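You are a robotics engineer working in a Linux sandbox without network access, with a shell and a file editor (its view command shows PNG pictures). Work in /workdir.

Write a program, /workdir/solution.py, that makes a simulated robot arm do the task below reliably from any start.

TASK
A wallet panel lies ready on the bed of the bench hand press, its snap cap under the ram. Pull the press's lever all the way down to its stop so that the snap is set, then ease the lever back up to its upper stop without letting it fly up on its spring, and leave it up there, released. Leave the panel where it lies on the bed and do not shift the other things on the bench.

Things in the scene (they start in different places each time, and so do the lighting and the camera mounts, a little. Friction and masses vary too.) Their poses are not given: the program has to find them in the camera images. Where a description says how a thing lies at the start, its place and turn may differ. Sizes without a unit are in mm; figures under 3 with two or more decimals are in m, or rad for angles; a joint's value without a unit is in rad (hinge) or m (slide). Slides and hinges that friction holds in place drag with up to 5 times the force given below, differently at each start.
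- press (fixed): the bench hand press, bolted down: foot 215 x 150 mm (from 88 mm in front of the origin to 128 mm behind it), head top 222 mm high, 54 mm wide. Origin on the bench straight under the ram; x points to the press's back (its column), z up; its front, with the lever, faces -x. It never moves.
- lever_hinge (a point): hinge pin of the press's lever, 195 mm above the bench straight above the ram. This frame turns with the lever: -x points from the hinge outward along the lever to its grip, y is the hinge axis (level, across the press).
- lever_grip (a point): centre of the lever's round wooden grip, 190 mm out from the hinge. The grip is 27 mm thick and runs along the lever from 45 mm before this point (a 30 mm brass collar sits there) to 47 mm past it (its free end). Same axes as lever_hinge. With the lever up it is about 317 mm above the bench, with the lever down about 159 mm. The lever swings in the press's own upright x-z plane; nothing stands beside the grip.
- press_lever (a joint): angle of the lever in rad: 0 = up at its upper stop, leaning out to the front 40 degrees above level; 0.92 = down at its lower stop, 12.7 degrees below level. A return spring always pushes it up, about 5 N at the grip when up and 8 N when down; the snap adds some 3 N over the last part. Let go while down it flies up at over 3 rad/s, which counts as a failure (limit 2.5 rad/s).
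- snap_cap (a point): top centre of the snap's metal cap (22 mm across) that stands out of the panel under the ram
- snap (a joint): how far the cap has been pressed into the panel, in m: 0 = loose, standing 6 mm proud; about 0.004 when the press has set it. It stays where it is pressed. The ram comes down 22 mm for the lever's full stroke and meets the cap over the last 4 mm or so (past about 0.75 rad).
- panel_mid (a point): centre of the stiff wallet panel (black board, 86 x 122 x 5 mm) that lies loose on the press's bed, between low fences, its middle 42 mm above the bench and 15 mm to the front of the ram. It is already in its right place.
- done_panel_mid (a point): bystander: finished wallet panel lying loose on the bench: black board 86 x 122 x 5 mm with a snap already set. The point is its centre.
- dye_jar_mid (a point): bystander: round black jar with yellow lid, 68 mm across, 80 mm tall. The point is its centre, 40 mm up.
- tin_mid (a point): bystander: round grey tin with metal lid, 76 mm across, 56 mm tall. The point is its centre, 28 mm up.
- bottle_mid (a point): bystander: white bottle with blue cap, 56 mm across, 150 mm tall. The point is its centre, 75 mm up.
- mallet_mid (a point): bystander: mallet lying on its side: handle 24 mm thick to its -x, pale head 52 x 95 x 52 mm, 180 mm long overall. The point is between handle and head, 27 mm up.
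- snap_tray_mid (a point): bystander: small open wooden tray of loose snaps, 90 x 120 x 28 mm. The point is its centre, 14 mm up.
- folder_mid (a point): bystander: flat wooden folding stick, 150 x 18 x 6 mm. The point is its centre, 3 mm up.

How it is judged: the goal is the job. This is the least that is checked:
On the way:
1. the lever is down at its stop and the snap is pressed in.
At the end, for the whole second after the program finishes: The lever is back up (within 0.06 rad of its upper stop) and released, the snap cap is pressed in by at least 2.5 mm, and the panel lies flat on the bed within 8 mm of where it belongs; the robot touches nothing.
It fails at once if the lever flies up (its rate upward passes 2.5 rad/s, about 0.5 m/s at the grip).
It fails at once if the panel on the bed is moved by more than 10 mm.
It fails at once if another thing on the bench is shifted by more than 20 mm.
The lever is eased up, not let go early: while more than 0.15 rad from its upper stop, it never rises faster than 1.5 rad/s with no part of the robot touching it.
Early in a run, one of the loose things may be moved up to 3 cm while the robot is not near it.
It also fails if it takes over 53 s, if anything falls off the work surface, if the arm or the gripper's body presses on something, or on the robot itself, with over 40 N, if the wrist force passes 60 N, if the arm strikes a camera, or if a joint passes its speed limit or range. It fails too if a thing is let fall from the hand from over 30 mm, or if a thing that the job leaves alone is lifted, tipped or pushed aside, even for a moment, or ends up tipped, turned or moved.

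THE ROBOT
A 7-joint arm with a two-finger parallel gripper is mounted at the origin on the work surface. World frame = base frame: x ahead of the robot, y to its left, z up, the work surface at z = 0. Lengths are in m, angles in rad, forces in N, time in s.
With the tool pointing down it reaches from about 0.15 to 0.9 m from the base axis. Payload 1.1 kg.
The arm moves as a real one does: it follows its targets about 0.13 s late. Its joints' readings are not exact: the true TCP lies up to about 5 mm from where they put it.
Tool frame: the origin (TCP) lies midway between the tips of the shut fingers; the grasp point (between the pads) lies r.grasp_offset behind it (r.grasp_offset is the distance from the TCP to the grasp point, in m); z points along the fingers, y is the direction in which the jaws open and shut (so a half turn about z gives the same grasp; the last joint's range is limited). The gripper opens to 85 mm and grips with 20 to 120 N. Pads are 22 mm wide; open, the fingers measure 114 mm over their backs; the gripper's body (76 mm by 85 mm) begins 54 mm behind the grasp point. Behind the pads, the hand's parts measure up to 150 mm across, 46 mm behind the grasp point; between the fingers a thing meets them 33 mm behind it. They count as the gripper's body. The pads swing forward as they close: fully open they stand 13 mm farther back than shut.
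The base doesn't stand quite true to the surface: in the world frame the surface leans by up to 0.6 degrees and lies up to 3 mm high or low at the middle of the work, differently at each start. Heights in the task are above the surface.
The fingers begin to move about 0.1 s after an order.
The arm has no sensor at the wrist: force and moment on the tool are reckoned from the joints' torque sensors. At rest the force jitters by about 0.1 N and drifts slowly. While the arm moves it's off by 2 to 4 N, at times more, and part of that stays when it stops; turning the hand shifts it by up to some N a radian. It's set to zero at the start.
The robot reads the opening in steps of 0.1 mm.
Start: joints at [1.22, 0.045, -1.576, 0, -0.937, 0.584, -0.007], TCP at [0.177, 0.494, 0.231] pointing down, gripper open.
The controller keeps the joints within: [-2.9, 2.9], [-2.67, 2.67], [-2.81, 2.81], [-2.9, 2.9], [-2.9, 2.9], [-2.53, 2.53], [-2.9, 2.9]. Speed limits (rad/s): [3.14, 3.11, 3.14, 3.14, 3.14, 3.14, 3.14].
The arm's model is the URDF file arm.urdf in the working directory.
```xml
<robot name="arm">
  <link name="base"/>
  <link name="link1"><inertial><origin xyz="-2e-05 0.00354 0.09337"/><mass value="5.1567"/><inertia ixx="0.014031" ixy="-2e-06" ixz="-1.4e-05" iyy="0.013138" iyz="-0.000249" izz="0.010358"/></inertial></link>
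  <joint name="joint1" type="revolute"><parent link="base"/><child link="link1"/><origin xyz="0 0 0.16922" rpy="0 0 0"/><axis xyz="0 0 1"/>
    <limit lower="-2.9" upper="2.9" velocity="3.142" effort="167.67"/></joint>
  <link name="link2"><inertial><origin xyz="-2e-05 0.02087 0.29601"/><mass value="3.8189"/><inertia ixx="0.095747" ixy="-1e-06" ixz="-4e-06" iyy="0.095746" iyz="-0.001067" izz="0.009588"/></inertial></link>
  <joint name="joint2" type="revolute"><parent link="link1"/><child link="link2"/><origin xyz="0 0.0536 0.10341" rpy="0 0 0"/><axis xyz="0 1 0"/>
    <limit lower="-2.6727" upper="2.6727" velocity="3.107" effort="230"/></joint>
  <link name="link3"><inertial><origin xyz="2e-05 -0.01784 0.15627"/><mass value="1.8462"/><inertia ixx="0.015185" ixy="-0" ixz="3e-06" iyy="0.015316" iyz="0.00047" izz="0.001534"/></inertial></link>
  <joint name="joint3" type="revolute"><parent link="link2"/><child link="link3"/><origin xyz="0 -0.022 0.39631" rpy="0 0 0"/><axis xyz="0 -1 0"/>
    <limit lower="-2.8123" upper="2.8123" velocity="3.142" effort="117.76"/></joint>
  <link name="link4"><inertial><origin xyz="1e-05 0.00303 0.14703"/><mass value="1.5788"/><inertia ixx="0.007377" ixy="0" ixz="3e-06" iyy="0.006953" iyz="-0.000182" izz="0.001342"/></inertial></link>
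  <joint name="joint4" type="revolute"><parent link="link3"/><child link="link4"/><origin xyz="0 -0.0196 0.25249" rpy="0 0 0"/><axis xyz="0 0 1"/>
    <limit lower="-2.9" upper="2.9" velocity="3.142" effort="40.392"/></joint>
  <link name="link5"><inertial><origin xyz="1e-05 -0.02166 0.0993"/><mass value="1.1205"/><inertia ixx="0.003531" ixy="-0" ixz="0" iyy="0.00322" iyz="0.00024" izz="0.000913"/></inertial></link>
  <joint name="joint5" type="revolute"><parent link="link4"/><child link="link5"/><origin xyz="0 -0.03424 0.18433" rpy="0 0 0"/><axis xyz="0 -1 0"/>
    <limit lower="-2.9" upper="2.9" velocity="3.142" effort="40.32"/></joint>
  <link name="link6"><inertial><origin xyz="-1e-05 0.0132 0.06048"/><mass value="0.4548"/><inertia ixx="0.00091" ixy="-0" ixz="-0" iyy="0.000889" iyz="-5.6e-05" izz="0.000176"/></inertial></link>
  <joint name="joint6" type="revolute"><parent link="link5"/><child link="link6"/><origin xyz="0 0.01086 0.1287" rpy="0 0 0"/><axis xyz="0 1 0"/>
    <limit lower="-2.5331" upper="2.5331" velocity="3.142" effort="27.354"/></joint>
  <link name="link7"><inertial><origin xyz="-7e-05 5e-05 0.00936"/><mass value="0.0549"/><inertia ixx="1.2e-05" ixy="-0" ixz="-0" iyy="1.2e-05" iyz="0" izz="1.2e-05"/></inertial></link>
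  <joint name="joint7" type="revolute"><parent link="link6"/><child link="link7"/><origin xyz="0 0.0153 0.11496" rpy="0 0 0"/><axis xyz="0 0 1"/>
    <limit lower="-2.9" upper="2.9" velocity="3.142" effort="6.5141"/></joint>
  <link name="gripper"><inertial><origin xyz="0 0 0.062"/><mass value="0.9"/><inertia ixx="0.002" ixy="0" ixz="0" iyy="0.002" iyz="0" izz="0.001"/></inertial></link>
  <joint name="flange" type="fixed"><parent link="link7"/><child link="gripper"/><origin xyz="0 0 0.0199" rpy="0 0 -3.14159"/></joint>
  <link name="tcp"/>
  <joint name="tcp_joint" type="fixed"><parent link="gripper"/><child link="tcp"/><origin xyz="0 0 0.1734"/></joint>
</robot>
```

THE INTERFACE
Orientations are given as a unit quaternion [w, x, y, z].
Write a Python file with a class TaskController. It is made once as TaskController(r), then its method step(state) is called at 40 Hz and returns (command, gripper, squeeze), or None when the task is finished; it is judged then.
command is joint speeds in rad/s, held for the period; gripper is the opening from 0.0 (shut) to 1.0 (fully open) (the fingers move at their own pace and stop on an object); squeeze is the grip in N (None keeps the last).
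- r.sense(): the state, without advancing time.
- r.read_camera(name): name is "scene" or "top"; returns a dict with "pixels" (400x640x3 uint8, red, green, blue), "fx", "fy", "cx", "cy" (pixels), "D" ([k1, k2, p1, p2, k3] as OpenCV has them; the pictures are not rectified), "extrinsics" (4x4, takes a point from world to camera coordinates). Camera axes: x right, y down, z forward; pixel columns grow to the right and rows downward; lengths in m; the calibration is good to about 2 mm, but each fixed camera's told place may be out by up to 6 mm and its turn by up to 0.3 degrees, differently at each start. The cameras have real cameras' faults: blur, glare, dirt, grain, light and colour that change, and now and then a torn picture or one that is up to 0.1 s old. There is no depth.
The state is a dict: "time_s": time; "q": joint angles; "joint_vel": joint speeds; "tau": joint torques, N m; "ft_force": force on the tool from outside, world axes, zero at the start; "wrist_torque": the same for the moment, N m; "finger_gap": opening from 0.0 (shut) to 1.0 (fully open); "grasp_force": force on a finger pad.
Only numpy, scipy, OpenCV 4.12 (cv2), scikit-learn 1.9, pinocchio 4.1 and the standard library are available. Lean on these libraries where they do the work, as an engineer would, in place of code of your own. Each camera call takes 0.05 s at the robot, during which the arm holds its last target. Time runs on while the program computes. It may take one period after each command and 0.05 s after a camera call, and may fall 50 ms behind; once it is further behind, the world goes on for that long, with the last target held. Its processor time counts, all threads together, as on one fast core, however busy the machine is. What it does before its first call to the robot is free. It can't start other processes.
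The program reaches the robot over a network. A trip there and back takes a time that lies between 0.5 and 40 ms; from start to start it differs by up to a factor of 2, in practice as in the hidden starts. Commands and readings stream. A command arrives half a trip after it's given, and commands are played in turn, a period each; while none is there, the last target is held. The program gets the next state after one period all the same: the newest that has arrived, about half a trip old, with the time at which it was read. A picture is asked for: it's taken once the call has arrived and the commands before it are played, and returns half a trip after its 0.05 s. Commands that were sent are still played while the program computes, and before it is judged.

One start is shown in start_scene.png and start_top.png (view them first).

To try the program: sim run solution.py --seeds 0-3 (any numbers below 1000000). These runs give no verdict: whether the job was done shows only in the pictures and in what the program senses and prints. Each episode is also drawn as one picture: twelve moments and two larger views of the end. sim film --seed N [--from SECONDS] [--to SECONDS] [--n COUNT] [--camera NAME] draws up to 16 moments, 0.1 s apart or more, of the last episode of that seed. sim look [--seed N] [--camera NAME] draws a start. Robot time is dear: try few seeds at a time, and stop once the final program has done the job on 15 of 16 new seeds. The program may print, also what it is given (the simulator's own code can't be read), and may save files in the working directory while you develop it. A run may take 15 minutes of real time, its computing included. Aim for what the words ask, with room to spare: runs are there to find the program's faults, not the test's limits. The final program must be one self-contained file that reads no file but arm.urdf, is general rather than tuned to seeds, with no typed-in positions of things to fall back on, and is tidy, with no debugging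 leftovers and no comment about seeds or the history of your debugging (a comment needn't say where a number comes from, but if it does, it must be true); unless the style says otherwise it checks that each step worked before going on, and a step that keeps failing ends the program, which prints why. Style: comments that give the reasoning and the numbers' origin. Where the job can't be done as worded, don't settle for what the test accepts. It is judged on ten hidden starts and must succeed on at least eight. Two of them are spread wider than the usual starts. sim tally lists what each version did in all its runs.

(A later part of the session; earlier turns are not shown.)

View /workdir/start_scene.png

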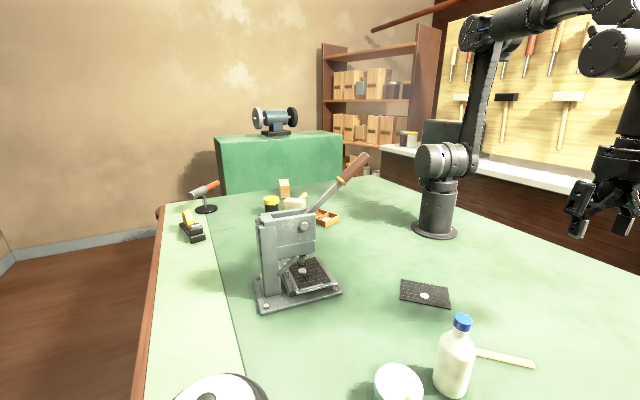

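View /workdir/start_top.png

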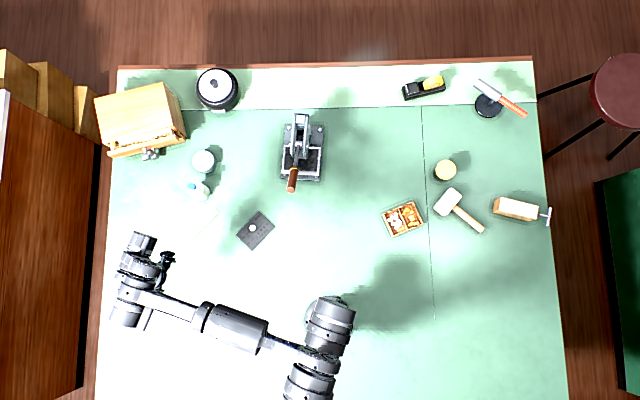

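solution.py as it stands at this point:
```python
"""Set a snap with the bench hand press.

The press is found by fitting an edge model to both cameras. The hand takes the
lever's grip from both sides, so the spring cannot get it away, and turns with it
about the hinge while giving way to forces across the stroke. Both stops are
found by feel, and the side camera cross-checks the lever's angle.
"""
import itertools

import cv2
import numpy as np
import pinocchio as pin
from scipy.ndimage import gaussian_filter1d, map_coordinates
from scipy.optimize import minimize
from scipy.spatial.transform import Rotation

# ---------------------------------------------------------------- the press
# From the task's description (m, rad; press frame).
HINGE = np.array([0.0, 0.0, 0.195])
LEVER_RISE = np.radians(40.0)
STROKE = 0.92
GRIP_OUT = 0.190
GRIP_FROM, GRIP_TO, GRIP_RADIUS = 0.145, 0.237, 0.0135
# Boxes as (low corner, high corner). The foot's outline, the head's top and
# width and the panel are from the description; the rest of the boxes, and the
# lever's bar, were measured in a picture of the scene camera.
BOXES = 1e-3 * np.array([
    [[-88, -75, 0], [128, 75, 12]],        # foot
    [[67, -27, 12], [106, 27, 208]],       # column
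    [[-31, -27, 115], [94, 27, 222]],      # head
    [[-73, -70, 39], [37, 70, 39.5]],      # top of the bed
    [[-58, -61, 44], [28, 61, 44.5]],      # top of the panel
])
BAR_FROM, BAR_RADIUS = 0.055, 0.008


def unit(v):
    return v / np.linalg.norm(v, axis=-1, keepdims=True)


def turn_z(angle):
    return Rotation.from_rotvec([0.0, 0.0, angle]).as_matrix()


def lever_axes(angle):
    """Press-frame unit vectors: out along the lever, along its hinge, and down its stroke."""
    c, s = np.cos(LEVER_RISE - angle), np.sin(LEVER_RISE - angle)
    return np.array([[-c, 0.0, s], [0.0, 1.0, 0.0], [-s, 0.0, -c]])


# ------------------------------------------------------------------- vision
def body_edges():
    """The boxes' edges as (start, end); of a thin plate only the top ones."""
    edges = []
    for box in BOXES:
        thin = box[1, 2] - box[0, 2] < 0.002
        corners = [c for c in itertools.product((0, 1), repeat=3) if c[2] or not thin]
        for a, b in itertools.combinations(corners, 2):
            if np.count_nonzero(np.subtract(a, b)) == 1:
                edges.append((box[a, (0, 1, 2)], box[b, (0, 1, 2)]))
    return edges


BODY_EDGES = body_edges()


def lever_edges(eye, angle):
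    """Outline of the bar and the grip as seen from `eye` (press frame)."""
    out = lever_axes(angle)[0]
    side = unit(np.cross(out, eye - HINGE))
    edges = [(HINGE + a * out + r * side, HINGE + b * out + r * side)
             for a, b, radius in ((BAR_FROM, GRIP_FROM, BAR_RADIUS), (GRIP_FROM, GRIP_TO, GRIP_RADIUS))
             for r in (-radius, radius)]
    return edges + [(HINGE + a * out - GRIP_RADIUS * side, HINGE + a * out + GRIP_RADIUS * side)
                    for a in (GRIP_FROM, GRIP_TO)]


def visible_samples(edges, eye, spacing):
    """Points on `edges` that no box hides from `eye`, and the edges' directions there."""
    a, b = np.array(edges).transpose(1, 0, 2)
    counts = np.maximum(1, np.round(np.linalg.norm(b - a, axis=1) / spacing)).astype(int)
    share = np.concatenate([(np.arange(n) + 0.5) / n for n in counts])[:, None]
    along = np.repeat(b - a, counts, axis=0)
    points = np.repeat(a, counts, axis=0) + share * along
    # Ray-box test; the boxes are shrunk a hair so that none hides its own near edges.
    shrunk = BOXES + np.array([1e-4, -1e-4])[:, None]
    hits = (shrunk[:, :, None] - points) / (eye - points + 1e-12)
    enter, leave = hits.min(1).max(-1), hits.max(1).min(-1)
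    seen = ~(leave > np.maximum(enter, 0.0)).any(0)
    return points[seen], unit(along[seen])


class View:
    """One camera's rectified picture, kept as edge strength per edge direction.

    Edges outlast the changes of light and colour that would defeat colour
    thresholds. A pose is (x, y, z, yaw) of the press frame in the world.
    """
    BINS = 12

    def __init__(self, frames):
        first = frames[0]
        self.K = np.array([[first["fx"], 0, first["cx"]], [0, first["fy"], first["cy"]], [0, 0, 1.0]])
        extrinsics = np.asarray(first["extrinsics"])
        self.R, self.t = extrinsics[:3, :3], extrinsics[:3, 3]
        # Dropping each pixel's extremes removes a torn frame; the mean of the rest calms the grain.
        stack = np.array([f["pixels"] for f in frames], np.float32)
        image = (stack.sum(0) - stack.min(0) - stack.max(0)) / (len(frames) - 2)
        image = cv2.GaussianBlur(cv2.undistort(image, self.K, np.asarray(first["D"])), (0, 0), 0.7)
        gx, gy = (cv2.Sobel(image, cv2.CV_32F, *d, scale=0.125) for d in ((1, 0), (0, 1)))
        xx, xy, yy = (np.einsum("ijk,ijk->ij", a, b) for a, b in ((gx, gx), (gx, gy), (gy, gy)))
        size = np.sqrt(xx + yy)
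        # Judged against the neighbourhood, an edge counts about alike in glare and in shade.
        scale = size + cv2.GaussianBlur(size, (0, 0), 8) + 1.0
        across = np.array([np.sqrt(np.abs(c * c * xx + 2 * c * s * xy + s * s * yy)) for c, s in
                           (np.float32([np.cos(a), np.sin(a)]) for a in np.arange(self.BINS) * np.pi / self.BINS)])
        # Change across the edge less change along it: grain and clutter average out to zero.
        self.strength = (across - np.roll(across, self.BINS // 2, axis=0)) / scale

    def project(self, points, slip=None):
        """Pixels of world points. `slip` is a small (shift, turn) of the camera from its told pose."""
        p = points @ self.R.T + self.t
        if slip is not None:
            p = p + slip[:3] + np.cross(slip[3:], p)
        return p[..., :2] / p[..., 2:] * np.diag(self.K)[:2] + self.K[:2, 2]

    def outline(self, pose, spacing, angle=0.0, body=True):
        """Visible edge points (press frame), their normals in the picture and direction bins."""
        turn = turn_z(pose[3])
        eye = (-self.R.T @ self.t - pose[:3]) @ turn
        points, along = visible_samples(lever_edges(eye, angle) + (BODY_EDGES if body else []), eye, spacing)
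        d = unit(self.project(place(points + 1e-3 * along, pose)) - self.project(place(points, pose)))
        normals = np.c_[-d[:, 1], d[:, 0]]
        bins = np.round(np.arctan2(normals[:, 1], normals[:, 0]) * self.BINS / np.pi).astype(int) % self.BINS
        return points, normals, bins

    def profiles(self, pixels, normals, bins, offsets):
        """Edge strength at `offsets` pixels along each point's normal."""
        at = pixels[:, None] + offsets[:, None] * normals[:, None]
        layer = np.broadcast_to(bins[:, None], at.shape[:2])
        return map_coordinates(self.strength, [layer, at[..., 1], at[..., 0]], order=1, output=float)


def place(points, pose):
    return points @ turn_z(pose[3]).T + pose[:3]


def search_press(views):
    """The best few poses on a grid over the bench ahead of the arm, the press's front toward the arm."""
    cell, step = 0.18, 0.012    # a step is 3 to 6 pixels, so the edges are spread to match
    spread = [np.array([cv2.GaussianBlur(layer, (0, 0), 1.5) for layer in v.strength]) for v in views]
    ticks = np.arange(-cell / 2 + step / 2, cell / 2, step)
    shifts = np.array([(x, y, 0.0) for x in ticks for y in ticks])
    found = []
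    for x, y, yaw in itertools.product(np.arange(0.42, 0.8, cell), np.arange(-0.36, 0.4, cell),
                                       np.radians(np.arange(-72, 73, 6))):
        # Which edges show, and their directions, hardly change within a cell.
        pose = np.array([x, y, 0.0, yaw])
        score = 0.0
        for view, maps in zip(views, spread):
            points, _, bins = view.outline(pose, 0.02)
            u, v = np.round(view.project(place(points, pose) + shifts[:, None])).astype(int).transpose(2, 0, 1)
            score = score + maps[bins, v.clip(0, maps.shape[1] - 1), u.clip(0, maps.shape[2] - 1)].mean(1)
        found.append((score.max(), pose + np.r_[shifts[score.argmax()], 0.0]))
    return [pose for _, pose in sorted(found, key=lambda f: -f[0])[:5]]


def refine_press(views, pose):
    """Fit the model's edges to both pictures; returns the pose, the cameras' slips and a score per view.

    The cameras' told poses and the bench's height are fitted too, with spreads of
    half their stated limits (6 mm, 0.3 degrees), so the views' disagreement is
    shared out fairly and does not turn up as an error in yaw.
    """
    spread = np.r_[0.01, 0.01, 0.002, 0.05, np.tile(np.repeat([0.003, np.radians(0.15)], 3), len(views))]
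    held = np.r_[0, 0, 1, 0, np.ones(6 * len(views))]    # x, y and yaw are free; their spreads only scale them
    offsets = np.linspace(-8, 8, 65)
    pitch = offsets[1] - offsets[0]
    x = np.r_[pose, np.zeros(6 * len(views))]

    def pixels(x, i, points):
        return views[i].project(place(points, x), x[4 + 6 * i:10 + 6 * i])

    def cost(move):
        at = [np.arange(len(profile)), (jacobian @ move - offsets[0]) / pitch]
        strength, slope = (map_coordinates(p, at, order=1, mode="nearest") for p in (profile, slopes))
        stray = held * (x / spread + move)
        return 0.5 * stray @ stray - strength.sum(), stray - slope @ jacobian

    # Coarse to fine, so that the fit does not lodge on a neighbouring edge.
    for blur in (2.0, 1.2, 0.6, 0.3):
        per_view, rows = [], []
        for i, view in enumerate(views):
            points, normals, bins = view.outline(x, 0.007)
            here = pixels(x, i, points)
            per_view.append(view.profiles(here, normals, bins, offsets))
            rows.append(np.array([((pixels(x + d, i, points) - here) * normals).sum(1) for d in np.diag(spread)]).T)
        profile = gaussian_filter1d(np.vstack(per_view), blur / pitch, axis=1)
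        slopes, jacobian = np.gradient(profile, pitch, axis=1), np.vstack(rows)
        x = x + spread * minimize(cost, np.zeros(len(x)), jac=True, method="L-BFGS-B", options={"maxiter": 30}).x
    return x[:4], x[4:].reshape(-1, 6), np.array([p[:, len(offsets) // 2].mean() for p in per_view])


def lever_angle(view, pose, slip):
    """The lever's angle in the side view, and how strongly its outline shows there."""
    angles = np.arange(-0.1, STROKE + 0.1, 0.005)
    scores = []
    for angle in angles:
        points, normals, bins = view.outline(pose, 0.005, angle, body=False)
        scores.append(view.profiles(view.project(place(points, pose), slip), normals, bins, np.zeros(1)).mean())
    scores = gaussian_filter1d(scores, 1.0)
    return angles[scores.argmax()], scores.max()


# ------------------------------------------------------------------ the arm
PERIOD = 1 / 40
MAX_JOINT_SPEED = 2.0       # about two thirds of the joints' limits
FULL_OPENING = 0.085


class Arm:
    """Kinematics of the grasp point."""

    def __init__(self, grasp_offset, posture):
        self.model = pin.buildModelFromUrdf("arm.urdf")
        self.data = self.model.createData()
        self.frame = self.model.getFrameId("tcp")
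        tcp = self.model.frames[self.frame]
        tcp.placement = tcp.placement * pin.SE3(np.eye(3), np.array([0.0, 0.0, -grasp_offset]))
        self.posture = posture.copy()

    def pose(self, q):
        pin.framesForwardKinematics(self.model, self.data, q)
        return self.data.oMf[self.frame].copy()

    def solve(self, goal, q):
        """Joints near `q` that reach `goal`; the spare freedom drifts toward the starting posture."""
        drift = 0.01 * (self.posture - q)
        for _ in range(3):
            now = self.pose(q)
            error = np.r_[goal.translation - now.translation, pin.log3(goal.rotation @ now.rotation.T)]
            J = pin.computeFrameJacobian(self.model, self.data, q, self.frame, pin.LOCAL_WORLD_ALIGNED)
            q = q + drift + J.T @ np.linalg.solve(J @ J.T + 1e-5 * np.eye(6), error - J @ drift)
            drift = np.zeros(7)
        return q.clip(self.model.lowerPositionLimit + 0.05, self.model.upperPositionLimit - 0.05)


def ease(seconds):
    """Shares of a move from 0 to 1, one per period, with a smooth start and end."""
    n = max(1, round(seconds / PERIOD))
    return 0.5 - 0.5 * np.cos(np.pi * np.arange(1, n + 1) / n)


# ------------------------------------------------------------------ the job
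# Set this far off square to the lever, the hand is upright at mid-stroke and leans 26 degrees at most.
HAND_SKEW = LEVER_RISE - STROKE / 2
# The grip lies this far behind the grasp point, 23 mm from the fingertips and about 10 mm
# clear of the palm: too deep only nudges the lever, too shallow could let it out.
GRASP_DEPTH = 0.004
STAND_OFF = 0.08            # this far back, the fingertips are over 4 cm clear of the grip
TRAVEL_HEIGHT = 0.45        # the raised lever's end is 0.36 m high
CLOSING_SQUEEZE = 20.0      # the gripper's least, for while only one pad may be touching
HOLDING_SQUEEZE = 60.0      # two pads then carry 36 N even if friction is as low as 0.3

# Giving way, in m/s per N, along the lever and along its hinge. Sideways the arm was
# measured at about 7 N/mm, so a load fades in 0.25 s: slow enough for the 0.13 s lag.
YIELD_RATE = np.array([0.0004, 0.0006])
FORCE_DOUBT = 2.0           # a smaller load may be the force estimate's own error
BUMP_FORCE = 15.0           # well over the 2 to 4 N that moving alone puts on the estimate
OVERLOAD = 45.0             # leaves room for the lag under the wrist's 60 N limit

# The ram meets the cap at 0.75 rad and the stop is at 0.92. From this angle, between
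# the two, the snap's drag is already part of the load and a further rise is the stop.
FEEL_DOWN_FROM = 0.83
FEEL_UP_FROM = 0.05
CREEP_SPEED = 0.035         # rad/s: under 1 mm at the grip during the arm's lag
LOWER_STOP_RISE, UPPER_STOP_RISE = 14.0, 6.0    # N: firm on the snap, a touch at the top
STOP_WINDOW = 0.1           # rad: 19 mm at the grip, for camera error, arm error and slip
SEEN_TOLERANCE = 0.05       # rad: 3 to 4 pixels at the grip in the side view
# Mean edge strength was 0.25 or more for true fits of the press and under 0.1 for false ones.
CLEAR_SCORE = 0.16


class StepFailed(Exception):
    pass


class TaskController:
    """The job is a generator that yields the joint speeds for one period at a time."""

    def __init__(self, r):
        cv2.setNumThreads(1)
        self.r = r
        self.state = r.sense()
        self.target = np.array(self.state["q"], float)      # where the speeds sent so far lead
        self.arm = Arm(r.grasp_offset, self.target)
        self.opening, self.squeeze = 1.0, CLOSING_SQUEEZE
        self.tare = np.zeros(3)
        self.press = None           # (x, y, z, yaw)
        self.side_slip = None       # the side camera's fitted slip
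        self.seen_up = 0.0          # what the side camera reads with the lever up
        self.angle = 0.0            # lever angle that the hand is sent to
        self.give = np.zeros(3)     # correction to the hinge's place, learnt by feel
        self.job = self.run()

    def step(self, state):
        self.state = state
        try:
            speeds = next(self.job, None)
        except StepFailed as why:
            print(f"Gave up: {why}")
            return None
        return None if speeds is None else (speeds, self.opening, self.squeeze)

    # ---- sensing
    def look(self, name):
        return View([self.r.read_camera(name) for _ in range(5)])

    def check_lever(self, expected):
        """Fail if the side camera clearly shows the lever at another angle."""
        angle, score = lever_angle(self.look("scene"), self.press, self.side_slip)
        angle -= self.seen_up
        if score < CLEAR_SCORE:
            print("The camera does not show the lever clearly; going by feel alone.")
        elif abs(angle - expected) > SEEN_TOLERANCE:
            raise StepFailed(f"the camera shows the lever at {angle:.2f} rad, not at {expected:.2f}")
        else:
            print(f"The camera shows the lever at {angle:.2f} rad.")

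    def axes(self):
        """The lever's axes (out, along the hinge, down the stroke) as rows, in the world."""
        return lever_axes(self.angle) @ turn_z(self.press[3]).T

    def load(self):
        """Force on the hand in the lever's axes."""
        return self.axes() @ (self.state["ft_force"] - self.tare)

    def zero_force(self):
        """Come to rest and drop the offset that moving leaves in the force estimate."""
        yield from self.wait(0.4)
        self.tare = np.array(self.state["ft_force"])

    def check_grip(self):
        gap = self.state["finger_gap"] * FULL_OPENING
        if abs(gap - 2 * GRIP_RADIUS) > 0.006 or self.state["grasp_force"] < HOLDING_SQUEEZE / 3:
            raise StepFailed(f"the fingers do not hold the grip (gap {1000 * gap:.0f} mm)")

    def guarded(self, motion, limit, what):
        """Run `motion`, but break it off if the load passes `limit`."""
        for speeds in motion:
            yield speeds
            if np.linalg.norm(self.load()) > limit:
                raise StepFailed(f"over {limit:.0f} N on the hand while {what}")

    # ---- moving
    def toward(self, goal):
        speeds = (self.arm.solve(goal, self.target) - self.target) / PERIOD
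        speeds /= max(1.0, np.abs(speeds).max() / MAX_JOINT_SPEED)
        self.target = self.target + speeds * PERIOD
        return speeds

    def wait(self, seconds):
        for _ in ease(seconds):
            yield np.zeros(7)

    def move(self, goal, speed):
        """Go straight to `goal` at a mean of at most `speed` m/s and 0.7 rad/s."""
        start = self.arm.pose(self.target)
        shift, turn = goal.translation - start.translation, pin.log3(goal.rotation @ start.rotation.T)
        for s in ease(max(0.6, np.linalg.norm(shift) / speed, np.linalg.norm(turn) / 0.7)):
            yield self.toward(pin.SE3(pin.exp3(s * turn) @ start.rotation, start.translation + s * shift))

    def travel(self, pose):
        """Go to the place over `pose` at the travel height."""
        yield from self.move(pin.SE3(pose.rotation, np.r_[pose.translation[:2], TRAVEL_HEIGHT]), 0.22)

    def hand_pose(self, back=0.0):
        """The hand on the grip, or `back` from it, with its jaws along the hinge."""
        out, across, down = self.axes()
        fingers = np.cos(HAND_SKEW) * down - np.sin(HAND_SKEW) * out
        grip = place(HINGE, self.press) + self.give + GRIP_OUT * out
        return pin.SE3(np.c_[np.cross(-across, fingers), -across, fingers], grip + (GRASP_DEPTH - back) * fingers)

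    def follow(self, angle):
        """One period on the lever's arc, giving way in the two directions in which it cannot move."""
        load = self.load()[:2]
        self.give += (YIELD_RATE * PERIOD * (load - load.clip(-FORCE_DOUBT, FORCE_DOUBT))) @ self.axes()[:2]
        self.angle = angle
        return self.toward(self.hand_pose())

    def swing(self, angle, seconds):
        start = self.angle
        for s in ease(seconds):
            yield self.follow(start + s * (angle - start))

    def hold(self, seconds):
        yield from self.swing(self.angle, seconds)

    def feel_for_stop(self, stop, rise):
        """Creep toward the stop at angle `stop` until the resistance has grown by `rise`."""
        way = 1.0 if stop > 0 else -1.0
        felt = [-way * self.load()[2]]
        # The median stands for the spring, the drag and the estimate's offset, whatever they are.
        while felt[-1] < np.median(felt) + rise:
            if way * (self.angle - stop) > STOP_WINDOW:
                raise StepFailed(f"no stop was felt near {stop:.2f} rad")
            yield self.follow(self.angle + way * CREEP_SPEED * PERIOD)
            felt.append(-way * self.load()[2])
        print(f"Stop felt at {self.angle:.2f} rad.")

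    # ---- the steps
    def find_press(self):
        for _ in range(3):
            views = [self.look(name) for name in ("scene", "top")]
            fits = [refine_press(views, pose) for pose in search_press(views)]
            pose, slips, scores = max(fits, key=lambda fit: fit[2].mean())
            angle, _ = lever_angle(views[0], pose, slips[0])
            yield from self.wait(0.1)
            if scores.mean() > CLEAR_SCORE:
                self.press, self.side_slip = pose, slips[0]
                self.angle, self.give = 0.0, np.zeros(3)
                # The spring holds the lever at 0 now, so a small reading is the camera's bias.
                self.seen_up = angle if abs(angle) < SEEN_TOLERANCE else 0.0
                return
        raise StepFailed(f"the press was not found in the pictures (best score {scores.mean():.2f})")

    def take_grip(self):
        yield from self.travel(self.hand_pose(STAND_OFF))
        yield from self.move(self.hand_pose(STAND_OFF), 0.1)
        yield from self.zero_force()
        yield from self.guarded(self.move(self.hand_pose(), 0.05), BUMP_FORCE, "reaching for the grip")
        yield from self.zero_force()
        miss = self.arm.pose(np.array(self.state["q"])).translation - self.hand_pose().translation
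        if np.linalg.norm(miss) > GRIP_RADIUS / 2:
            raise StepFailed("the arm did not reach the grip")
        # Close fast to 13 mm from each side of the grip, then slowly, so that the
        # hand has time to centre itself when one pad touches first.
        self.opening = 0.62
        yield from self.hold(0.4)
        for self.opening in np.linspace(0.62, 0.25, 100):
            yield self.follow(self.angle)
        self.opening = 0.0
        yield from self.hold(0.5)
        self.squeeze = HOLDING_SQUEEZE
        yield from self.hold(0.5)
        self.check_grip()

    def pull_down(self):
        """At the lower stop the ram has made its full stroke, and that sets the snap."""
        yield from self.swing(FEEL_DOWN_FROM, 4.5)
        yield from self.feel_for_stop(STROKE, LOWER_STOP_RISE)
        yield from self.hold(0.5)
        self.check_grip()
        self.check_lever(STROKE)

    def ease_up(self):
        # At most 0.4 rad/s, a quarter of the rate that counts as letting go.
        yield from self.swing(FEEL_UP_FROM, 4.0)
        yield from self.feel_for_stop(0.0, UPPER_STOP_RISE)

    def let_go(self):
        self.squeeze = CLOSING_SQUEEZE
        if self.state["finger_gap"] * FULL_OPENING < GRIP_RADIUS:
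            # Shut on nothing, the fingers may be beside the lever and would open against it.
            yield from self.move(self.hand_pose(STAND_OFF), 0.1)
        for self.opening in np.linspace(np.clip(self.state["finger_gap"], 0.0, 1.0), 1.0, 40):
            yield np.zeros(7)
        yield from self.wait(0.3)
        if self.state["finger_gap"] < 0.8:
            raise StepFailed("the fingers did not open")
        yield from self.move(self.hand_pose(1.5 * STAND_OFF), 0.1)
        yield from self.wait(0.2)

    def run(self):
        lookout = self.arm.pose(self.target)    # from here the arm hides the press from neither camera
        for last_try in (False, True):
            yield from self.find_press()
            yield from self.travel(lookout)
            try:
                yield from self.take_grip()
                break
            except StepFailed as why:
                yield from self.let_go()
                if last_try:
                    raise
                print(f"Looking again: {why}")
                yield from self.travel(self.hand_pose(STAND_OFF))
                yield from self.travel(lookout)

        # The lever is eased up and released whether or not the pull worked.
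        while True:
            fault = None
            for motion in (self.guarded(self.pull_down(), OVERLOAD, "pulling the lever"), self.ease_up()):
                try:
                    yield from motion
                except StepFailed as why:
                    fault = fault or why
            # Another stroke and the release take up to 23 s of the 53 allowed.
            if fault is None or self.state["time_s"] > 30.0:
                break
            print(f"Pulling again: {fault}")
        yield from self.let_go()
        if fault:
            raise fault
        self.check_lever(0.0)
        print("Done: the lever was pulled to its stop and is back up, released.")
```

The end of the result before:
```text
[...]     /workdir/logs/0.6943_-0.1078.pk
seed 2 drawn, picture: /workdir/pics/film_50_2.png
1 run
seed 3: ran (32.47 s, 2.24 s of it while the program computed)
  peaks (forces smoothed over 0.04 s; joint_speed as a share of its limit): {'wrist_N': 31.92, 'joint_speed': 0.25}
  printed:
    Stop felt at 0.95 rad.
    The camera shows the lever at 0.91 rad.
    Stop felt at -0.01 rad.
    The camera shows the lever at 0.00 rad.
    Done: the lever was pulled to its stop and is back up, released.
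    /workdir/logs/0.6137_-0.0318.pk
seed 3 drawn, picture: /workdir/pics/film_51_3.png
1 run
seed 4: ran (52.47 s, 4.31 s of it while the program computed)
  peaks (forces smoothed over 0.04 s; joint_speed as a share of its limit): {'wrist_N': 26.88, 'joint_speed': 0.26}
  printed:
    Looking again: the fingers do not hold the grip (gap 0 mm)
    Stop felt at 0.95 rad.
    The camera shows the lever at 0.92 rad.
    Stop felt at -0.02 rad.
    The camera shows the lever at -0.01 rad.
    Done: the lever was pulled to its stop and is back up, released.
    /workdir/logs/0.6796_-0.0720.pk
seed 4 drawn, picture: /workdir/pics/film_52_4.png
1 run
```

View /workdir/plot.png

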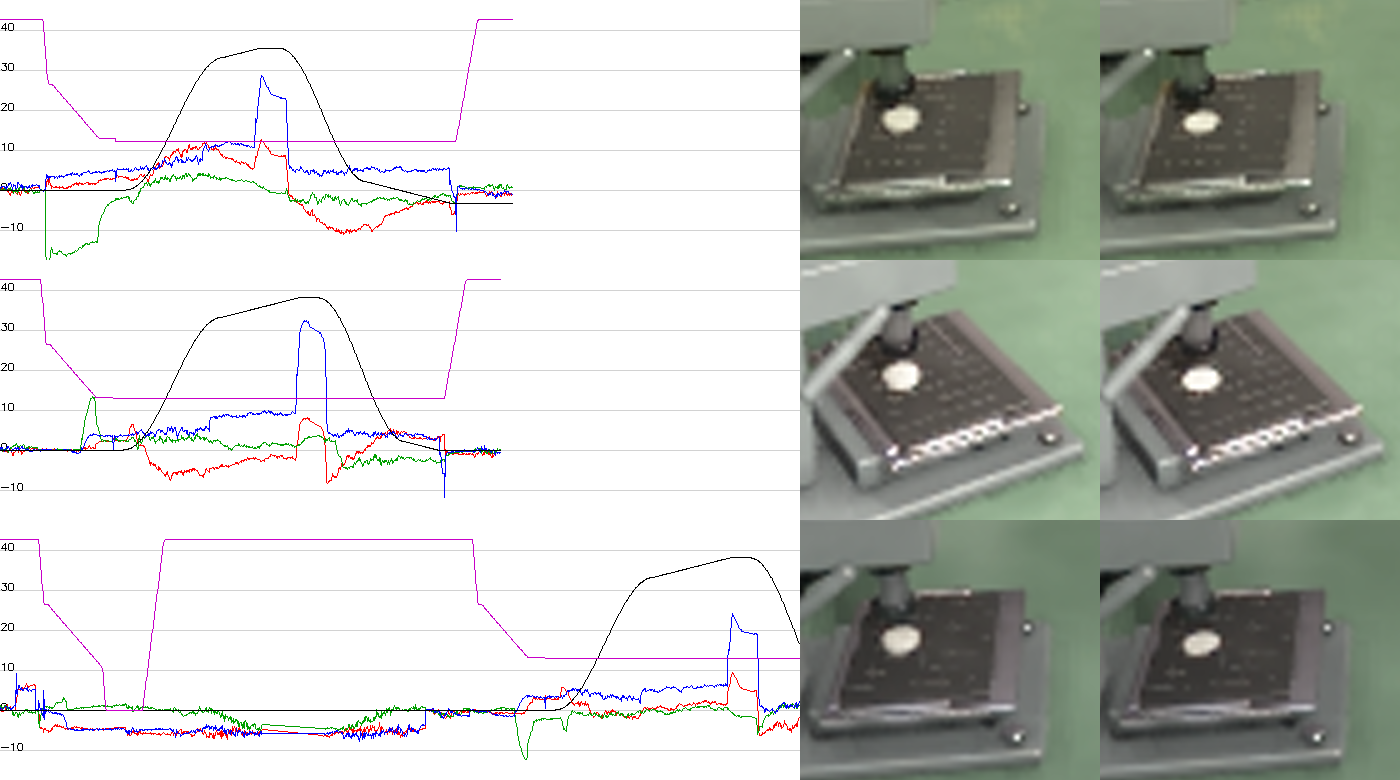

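```bash
cd /workdir; python3 - <<'E'
t=open('solution.py').read()
def rep(a,b):
    global t
    assert t.count(a)==1,a
    t=t.replace(a,b)
rep("TRAVEL_HEIGHT]), 0.22)","TRAVEL_HEIGHT]), 0.32)")
rep("and 0.7 rad/s","and 1 rad/s");rep("np.linalg.norm(turn) / 0.7","np.linalg.norm(turn)")
rep("STOP_WINDOW = 0.1           # rad: 19 mm","STOP_WINDOW = 0.12          # rad: 23 mm")
rep("up to 23 s","up to 24 s");rep("> 30.0","> 29.0")
open('solution.py','w').write(t)
E
sim run solution.py --seeds 1000-1007; sim film --seed 1000 --n 2 --camera scene
```

```text
seed 1000: ran (31.3 s, 2.08 s of it while the program computed)
  peaks (forces smoothed over 0.04 s; joint_speed as a share of its limit): {'wrist_N': 25.85, 'joint_speed': 0.36}
  printed:
    Stop felt at 0.95 rad.
    The camera shows the lever at 0.92 rad.
    Stop felt at -0.03 rad.
    The camera shows the lever at 0.01 rad.
    Done: the lever was pulled to its stop and is back up, released.
seed 1001: ran (31.82 s, 2.12 s of it while the program computed)
  peaks (forces smoothed over 0.04 s; joint_speed as a share of its limit): {'wrist_N': 29.76, 'joint_speed': 0.36}
  printed:
    Stop felt at 0.93 rad.
    The camera shows the lever at 0.96 rad.
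    Stop felt at -0.03 rad.
    The camera shows the lever at 0.00 rad.
    Done: the lever was pulled to its stop and is back up, released.
seed 1002: ran (31.62 s, 2.07 s of it while the program computed)
  peaks (forces smoothed over 0.04 s; joint_speed as a share of its limit): {'wrist_N': 30.67, 'joint_speed': 0.38}
  printed:
    Stop felt at 0.94 rad.
    The camera shows the lever at 0.92 rad.
    Stop felt at -0.03 rad.
    The camera shows the lever at -0.01 rad.
    Done: the lever was pulled to its stop and is back up, released.
seed 1003: ran (31.94 s, 2.15 s of it while the program computed)
  peaks (forces smoothed over 0.04 s; joint_speed as a share of its limit): {'wrist_N': 27.81, 'joint_speed': 0.33}
  printed:
    Stop felt at 0.95 rad.
    The camera shows the lever at 0.92 rad.
    Stop felt at -0.04 rad.
    The camera shows the lever at 0.00 rad.
    Done: the lever was pulled to its stop and is back up, released.
seed 1004: ran (31.33 s, 2.2 s of it while the program computed)
  peaks (forces smoothed over 0.04 s; joint_speed as a share of its limit): {'wrist_N': 29.73, 'joint_speed': 0.38}
  printed:
    Stop felt at 0.93 rad.
    The camera shows the lever at 0.92 rad.
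    Stop felt at -0.03 rad.
    The camera shows the lever at 0.00 rad.
    Done: the lever was pulled to its stop and is back up, released.
seed 1005: ran (31.25 s, 2.27 s of it while the program computed)
  peaks (forces smoothed over 0.04 s; joint_speed as a share of its limit): {'wrist_N': 30.26, 'joint_speed': 0.35}
  printed:
    Stop felt at 0.94 rad.
    The camera shows the lever at 0.91 rad.
    Stop felt at -0.03 rad.
    The camera shows the lever at 0.00 rad.
    Done: the lever was pulled to its stop and is back up, released.
seed 1006: ran (30.76 s, 2.08 s of it while the program computed)
  peaks (forces smoothed over 0.04 s; joint_speed as a share of its limit): {'wrist_N': 29.59, 'joint_speed': 0.39}
  printed:
    Stop felt at 0.94 rad.
    The camera shows the lever at 0.92 rad.
    Stop felt at -0.02 rad.
    The camera shows the lever at 0.00 rad.
    Done: the lever was pulled to its stop and is back up, released.
seed 1007: ran (30.78 s, 2.11 s of it while the program computed)
  peaks (forces smoothed over 0.04 s; joint_speed as a share of its limit): {'wrist_N': 27.17, 'joint_speed': 0.35}
  printed:
    Stop felt at 0.94 rad.
    The camera shows the lever at 0.92 rad.
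    Stop felt at -0.02 rad.
    The camera shows the lever at 0.00 rad.
    Done: the lever was pulled to its stop and is back up, released.
seed 1000 drawn, picture: /workdir/pics/film_60_1000.png
seed 1001 drawn, picture: /workdir/pics/film_60_1001.png
seed 1002 drawn, picture: /workdir/pics/film_60_1002.png
seed 1003 drawn, picture: /workdir/pics/film_60_1003.png
seed 1004 drawn, picture: /workdir/pics/film_60_1004.png
seed 1005 drawn, picture: /workdir/pics/film_60_1005.png
seed 1006 drawn, picture: /workdir/pics/film_60_1006.png
seed 1007 drawn, picture: /workdir/pics/film_60_1007.png
8 run
picture: /workdir/pics/part_0_1000.png
```

```bash
cd /workdir; sim run solution.py --seeds 1008-1015 | grep -v drawn
```

View /workdir/pics/part_0_1000.png

```text
seed 1008: ran (30.67 s, 2.15 s of it while the program computed)
  peaks (forces smoothed over 0.04 s; joint_speed as a share of its limit): {'wrist_N': 30.41, 'joint_speed': 0.34}
  printed:
    Stop felt at 0.93 rad.
    The camera does not show the lever clearly; going by feel alone.
    Stop felt at -0.03 rad.
    The camera shows the lever at 0.00 rad.
    Done: the lever was pulled to its stop and is back up, released.
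seed 1009: ran (31.72 s, 2.21 s of it while the program computed)
  peaks (forces smoothed over 0.04 s; joint_speed as a share of its limit): {'wrist_N': 28.1, 'joint_speed': 0.37}
  printed:
    Stop felt at 0.94 rad.
    The camera shows the lever at 0.92 rad.
    Stop felt at -0.03 rad.
    The camera shows the lever at 0.00 rad.
    Done: the lever was pulled to its stop and is back up, released.
seed 1010: ran (31.43 s, 2.32 s of it while the program computed)
  peaks (forces smoothed over 0.04 s; joint_speed as a share of its limit): {'wrist_N': 27.39, 'joint_speed': 0.31}
  printed:
    Stop felt at 0.94 rad.
    The camera does not show the lever clearly; going by feel alone.
    Stop felt at -0.03 rad.
    The camera shows the lever at 0.00 rad.
    Done: the lever was pulled to its stop and is back up, released.
seed 1011: ran (30.32 s, 2.19 s of it while the program computed)
  peaks (forces smoothed over 0.04 s; joint_speed as a share of its limit): {'wrist_N': 33.83, 'joint_speed': 0.35}
  printed:
    Stop felt at 0.92 rad.
    The camera shows the lever at 0.92 rad.
    Stop felt at -0.02 rad.
    The camera shows the lever at 0.01 rad.
    Done: the lever was pulled to its stop and is back up, released.
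seed 1012: ran (31.07 s, 2.21 s of it while the program computed)
  peaks (forces smoothed over 0.04 s; joint_speed as a share of its limit): {'wrist_N': 33.42, 'joint_speed': 0.33}
  printed:
    Stop felt at 0.93 rad.
    The camera shows the lever at 0.91 rad.
    Stop felt at -0.03 rad.
    The camera shows the lever at 0.01 rad.
    Done: the lever was pulled to its stop and is back up, released.
seed 1013: ran (32.42 s, 2.15 s of it while the program computed)
  peaks (forces smoothed over 0.04 s; joint_speed as a share of its limit): {'wrist_N': 31.22, 'joint_speed': 0.39}
  printed:
    Stop felt at 0.94 rad.
    The camera shows the lever at 0.93 rad.
    Stop felt at -0.04 rad.
    The camera shows the lever at 0.00 rad.
    Done: the lever was pulled to its stop and is back up, released.
seed 1014: ran (31.02 s, 2.25 s of it while the program computed)
  peaks (forces smoothed over 0.04 s; joint_speed as a share of its limit): {'wrist_N': 32.12, 'joint_speed': 0.33}
  printed:
    Stop felt at 0.92 rad.
    The camera shows the lever at 0.91 rad.
    Stop felt at -0.03 rad.
    The camera shows the lever at 0.00 rad.
    Done: the lever was pulled to its stop and is back up, released.
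seed 1015: ran (31.13 s, 2.09 s of it while the program computed)
  peaks (forces smoothed over 0.04 s; joint_speed as a share of its limit): {'wrist_N': 40.1, 'joint_speed': 0.32}
  printed:
    Stop felt at 0.96 rad.
    The camera shows the lever at 0.92 rad.
    Stop felt at -0.02 rad.
    The camera shows the lever at 0.00 rad.
    Done: the lever was pulled to its stop and is back up, released.
8 run
```

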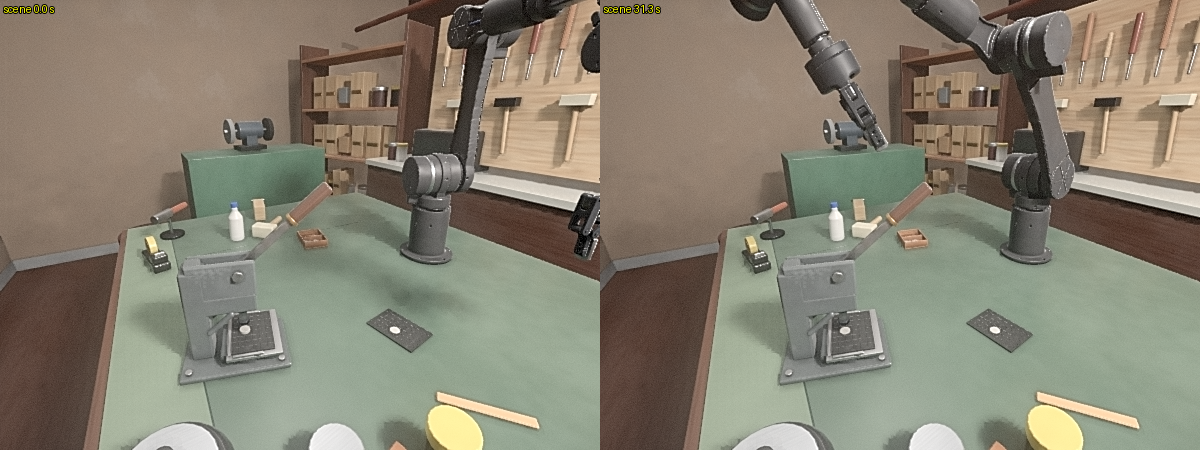

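```bash
cd /workdir; cat > ver.py <<'E'
import subprocess,cv2,numpy as np
def film(s,*a):
    o=subprocess.run(['sim','film','--seed',str(s),'--n','2',*a],capture_output=True,text=True).stdout
    i=cv2.imread(o.split('picture: ')[1].strip());return i[:,:600],i[:,600:]
D=[];C=[]
for s in range(1000,1016):
    a,b=film(s,'--camera','scene');d=cv2.absdiff(a,b)
    t=cv2.resize(cv2.addWeighted(b,.25,d,4,0),(400,300),interpolation=cv2.INTER_AREA);cv2.putText(t,str(s),(5,40),0,.6,(0,255,255),2);D.append(t)
    g=d.max(2).astype(np.float32);g=(cv2.GaussianBlur(g,(0,0),3)-cv2.GaussianBlur(g,(0,0),9))[255:390,190:340];y,x=np.unravel_index(g.argmax(),g.shape);y+=255;x+=190
    C.append(np.hstack([cv2.resize(i[y-18:y+22,x-16:x+24],(200,200),interpolation=cv2.INTER_CUBIC) for i in(a,b)]))
for n,T in(('diff',D),('caps',C)):cv2.imwrite(n+'.png',np.vstack([np.hstack(T[i:i+4]) for i in range(0,16,4)]))
cv2.imwrite('low.png',np.hstack([np.vstack([cv2.resize(i[90:400,140:450],(500,500)) for i in film(s,'--camera','scene','--from','11','--to','19.7')]) for s in(1008,1010,1015)]))
E
python3 ver.py; sim tally; sed -n '/the job$/,/^class StepFailed/p' solution.py
```

View /workdir/diff.png

View /workdir/caps.png

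View /workdir/low.png

```text
version 1, grab.py: 40 runs, on seeds 0-39; peak wrist force 0 N, highest fall 0 mm, largest shift of a thing to be left alone 0 mm
version 2, dev.py: 2 runs, on seeds 0-1; peak wrist force 36 N, highest fall 0 mm, largest shift of a thing to be left alone 0 mm
version 3, dev.py: 4 runs, on seeds 9,16,25,28; peak wrist force 32 N, highest fall 0 mm, largest shift of a thing to be left alone 0 mm
version 4, inj.py: 1 runs, on seeds 2; peak wrist force 31 N, highest fall 0 mm, largest shift of a thing to be left alone 0 mm
version 5, inj.py: 1 runs, on seeds 3; peak wrist force 32 N, highest fall 0 mm, largest shift of a thing to be left alone 0 mm
version 6, inj.py: 1 runs, on seeds 4; peak wrist force 40 N, highest fall 0 mm, largest shift of a thing to be left alone 0 mm
version 7, inj.py: 1 runs, on seeds 2; peak wrist force 31 N, highest fall 0 mm, largest shift of a thing to be left alone 0 mm
version 8, inj.py: 1 runs, on seeds 3; peak wrist force 32 N, highest fall 0 mm, largest shift of a thing to be left alone 0 mm
version 9, inj.py: 1 runs, on seeds 4; peak wrist force 27 N, highest fall 0 mm, largest shift of a thing to be left alone 0 mm
version 10, solution.py as it stands: 16 runs, on seeds 1000-1015; peak wrist force 40 N, highest fall 0 mm, largest shift of a thing to be left alone 0 mm
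# ------------------------------------------------------------------ the job
# Set this far off square to the lever, the hand is upright at mid-stroke and leans 26 degrees at most.
HAND_SKEW = LEVER_RISE - STROKE / 2
# The grip lies this far behind the grasp point, 23 mm from the fingertips and about 10 mm
# clear of the palm: too deep only nudges the lever, too shallow could let it out.
GRASP_DEPTH = 0.004
STAND_OFF = 0.08            # this far back, the fingertips are over 4 cm clear of the grip
TRAVEL_HEIGHT = 0.45        # the raised lever's end is 0.36 m high
CLOSING_SQUEEZE = 20.0      # the gripper's least, for while only one pad may be touching
HOLDING_SQUEEZE = 60.0      # two pads then carry 36 N even if friction is as low as 0.3

# Giving way, in m/s per N, along the lever and along its hinge. Sideways the arm was
# measured at about 7 N/mm, so a load fades in 0.25 s: slow enough for the 0.13 s lag.
YIELD_RATE = np.array([0.0004, 0.0006])
FORCE_DOUBT = 2.0           # a smaller load may be the force estimate's own error
BUMP_FORCE = 15.0           # well over the 2 to 4 N that moving alone puts on the estimate
OVERLOAD = 45.0             # leaves room for the lag under the wrist's 60 N limit

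# The ram meets the cap at 0.75 rad and the stop is at 0.92. From this angle, between
# the two, the snap's drag is already part of the load and a further rise is the stop.
FEEL_DOWN_FROM = 0.83
FEEL_UP_FROM = 0.05
CREEP_SPEED = 0.035         # rad/s: under 1 mm at the grip during the arm's lag
LOWER_STOP_RISE, UPPER_STOP_RISE = 14.0, 6.0    # N: firm on the snap, a touch at the top
STOP_WINDOW = 0.12          # rad: 23 mm at the grip, for camera error, arm error and slip
SEEN_TOLERANCE = 0.05       # rad: 3 to 4 pixels at the grip in the side view
# Mean edge strength was 0.25 or more for true fits of the press and under 0.1 for false ones.
CLEAR_SCORE = 0.16


class StepFailed(Exception):
```

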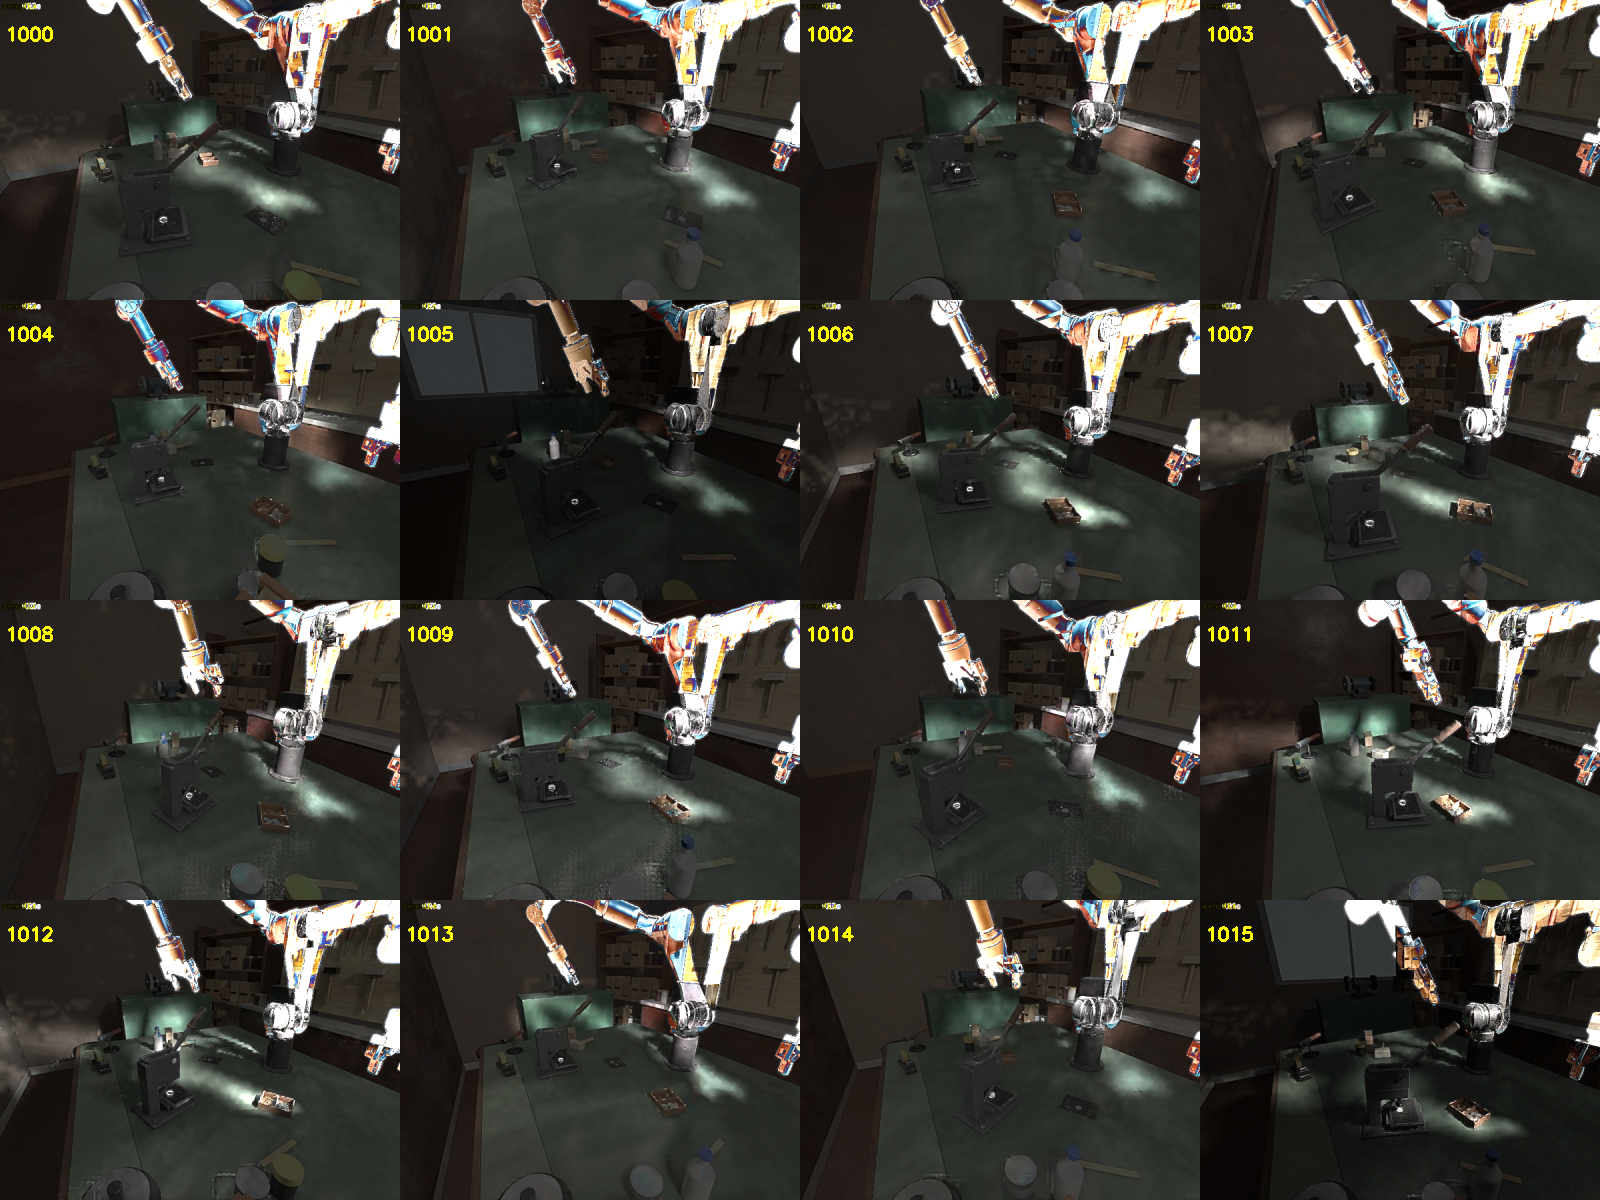

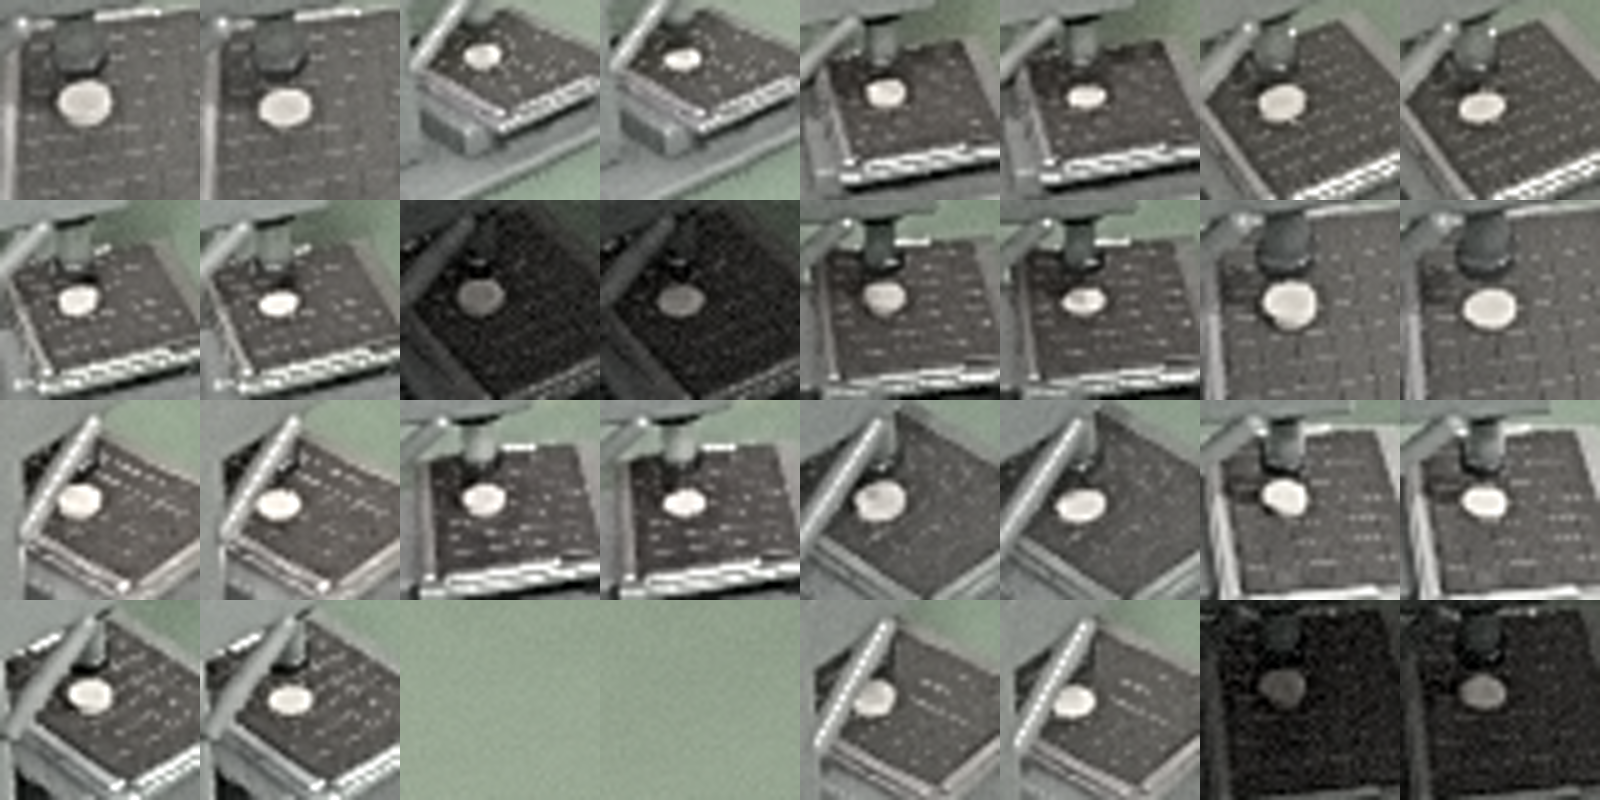

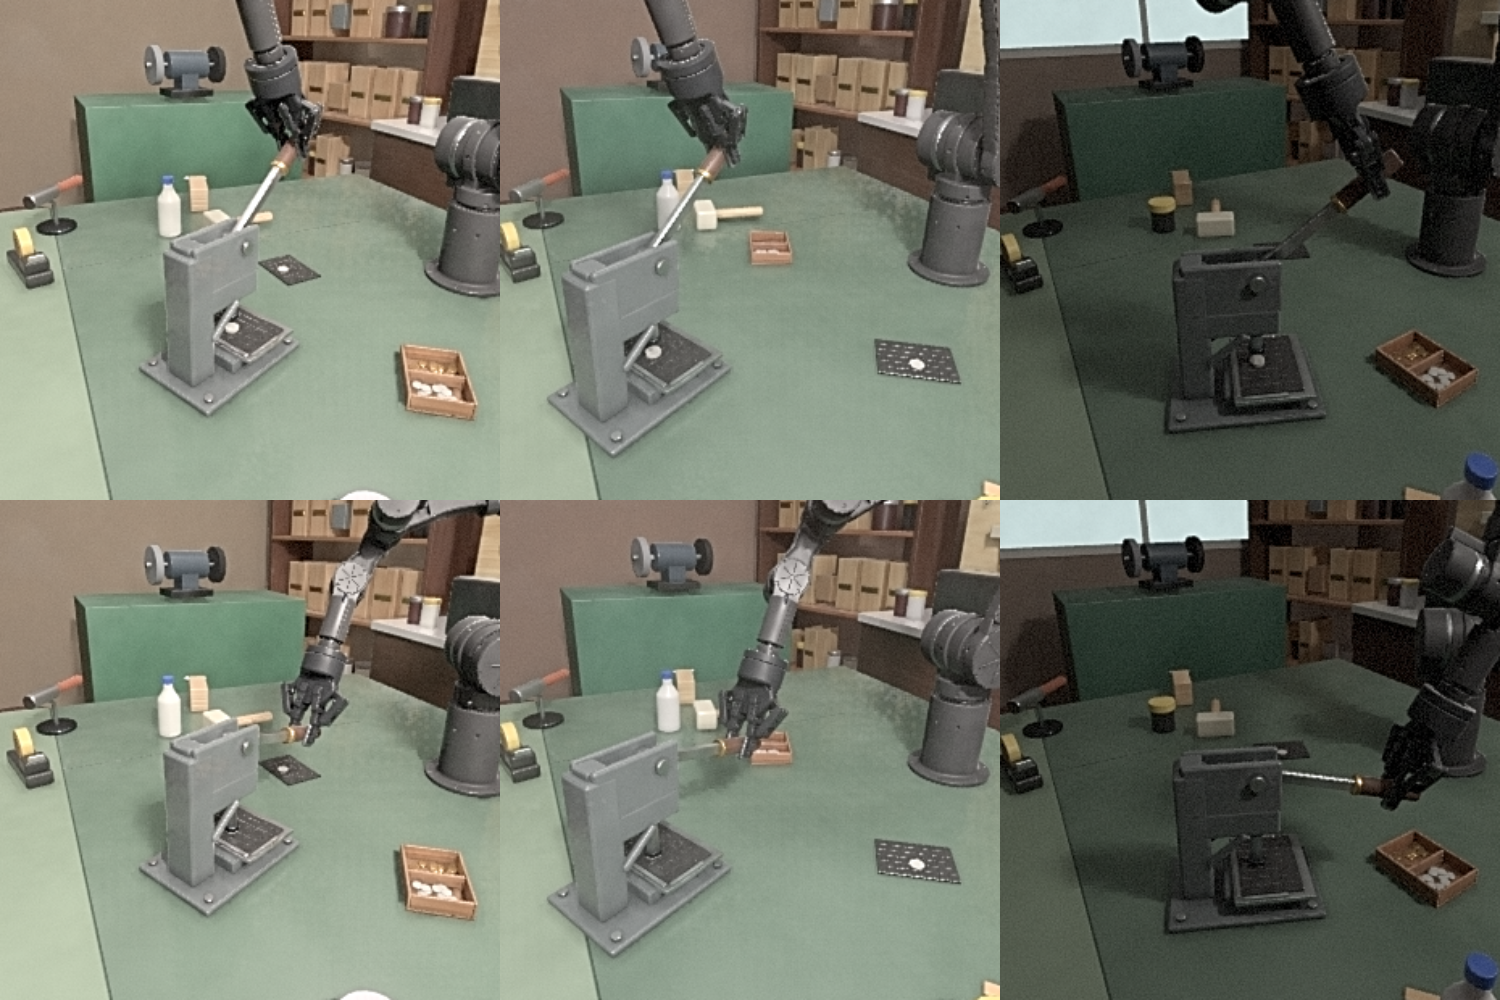

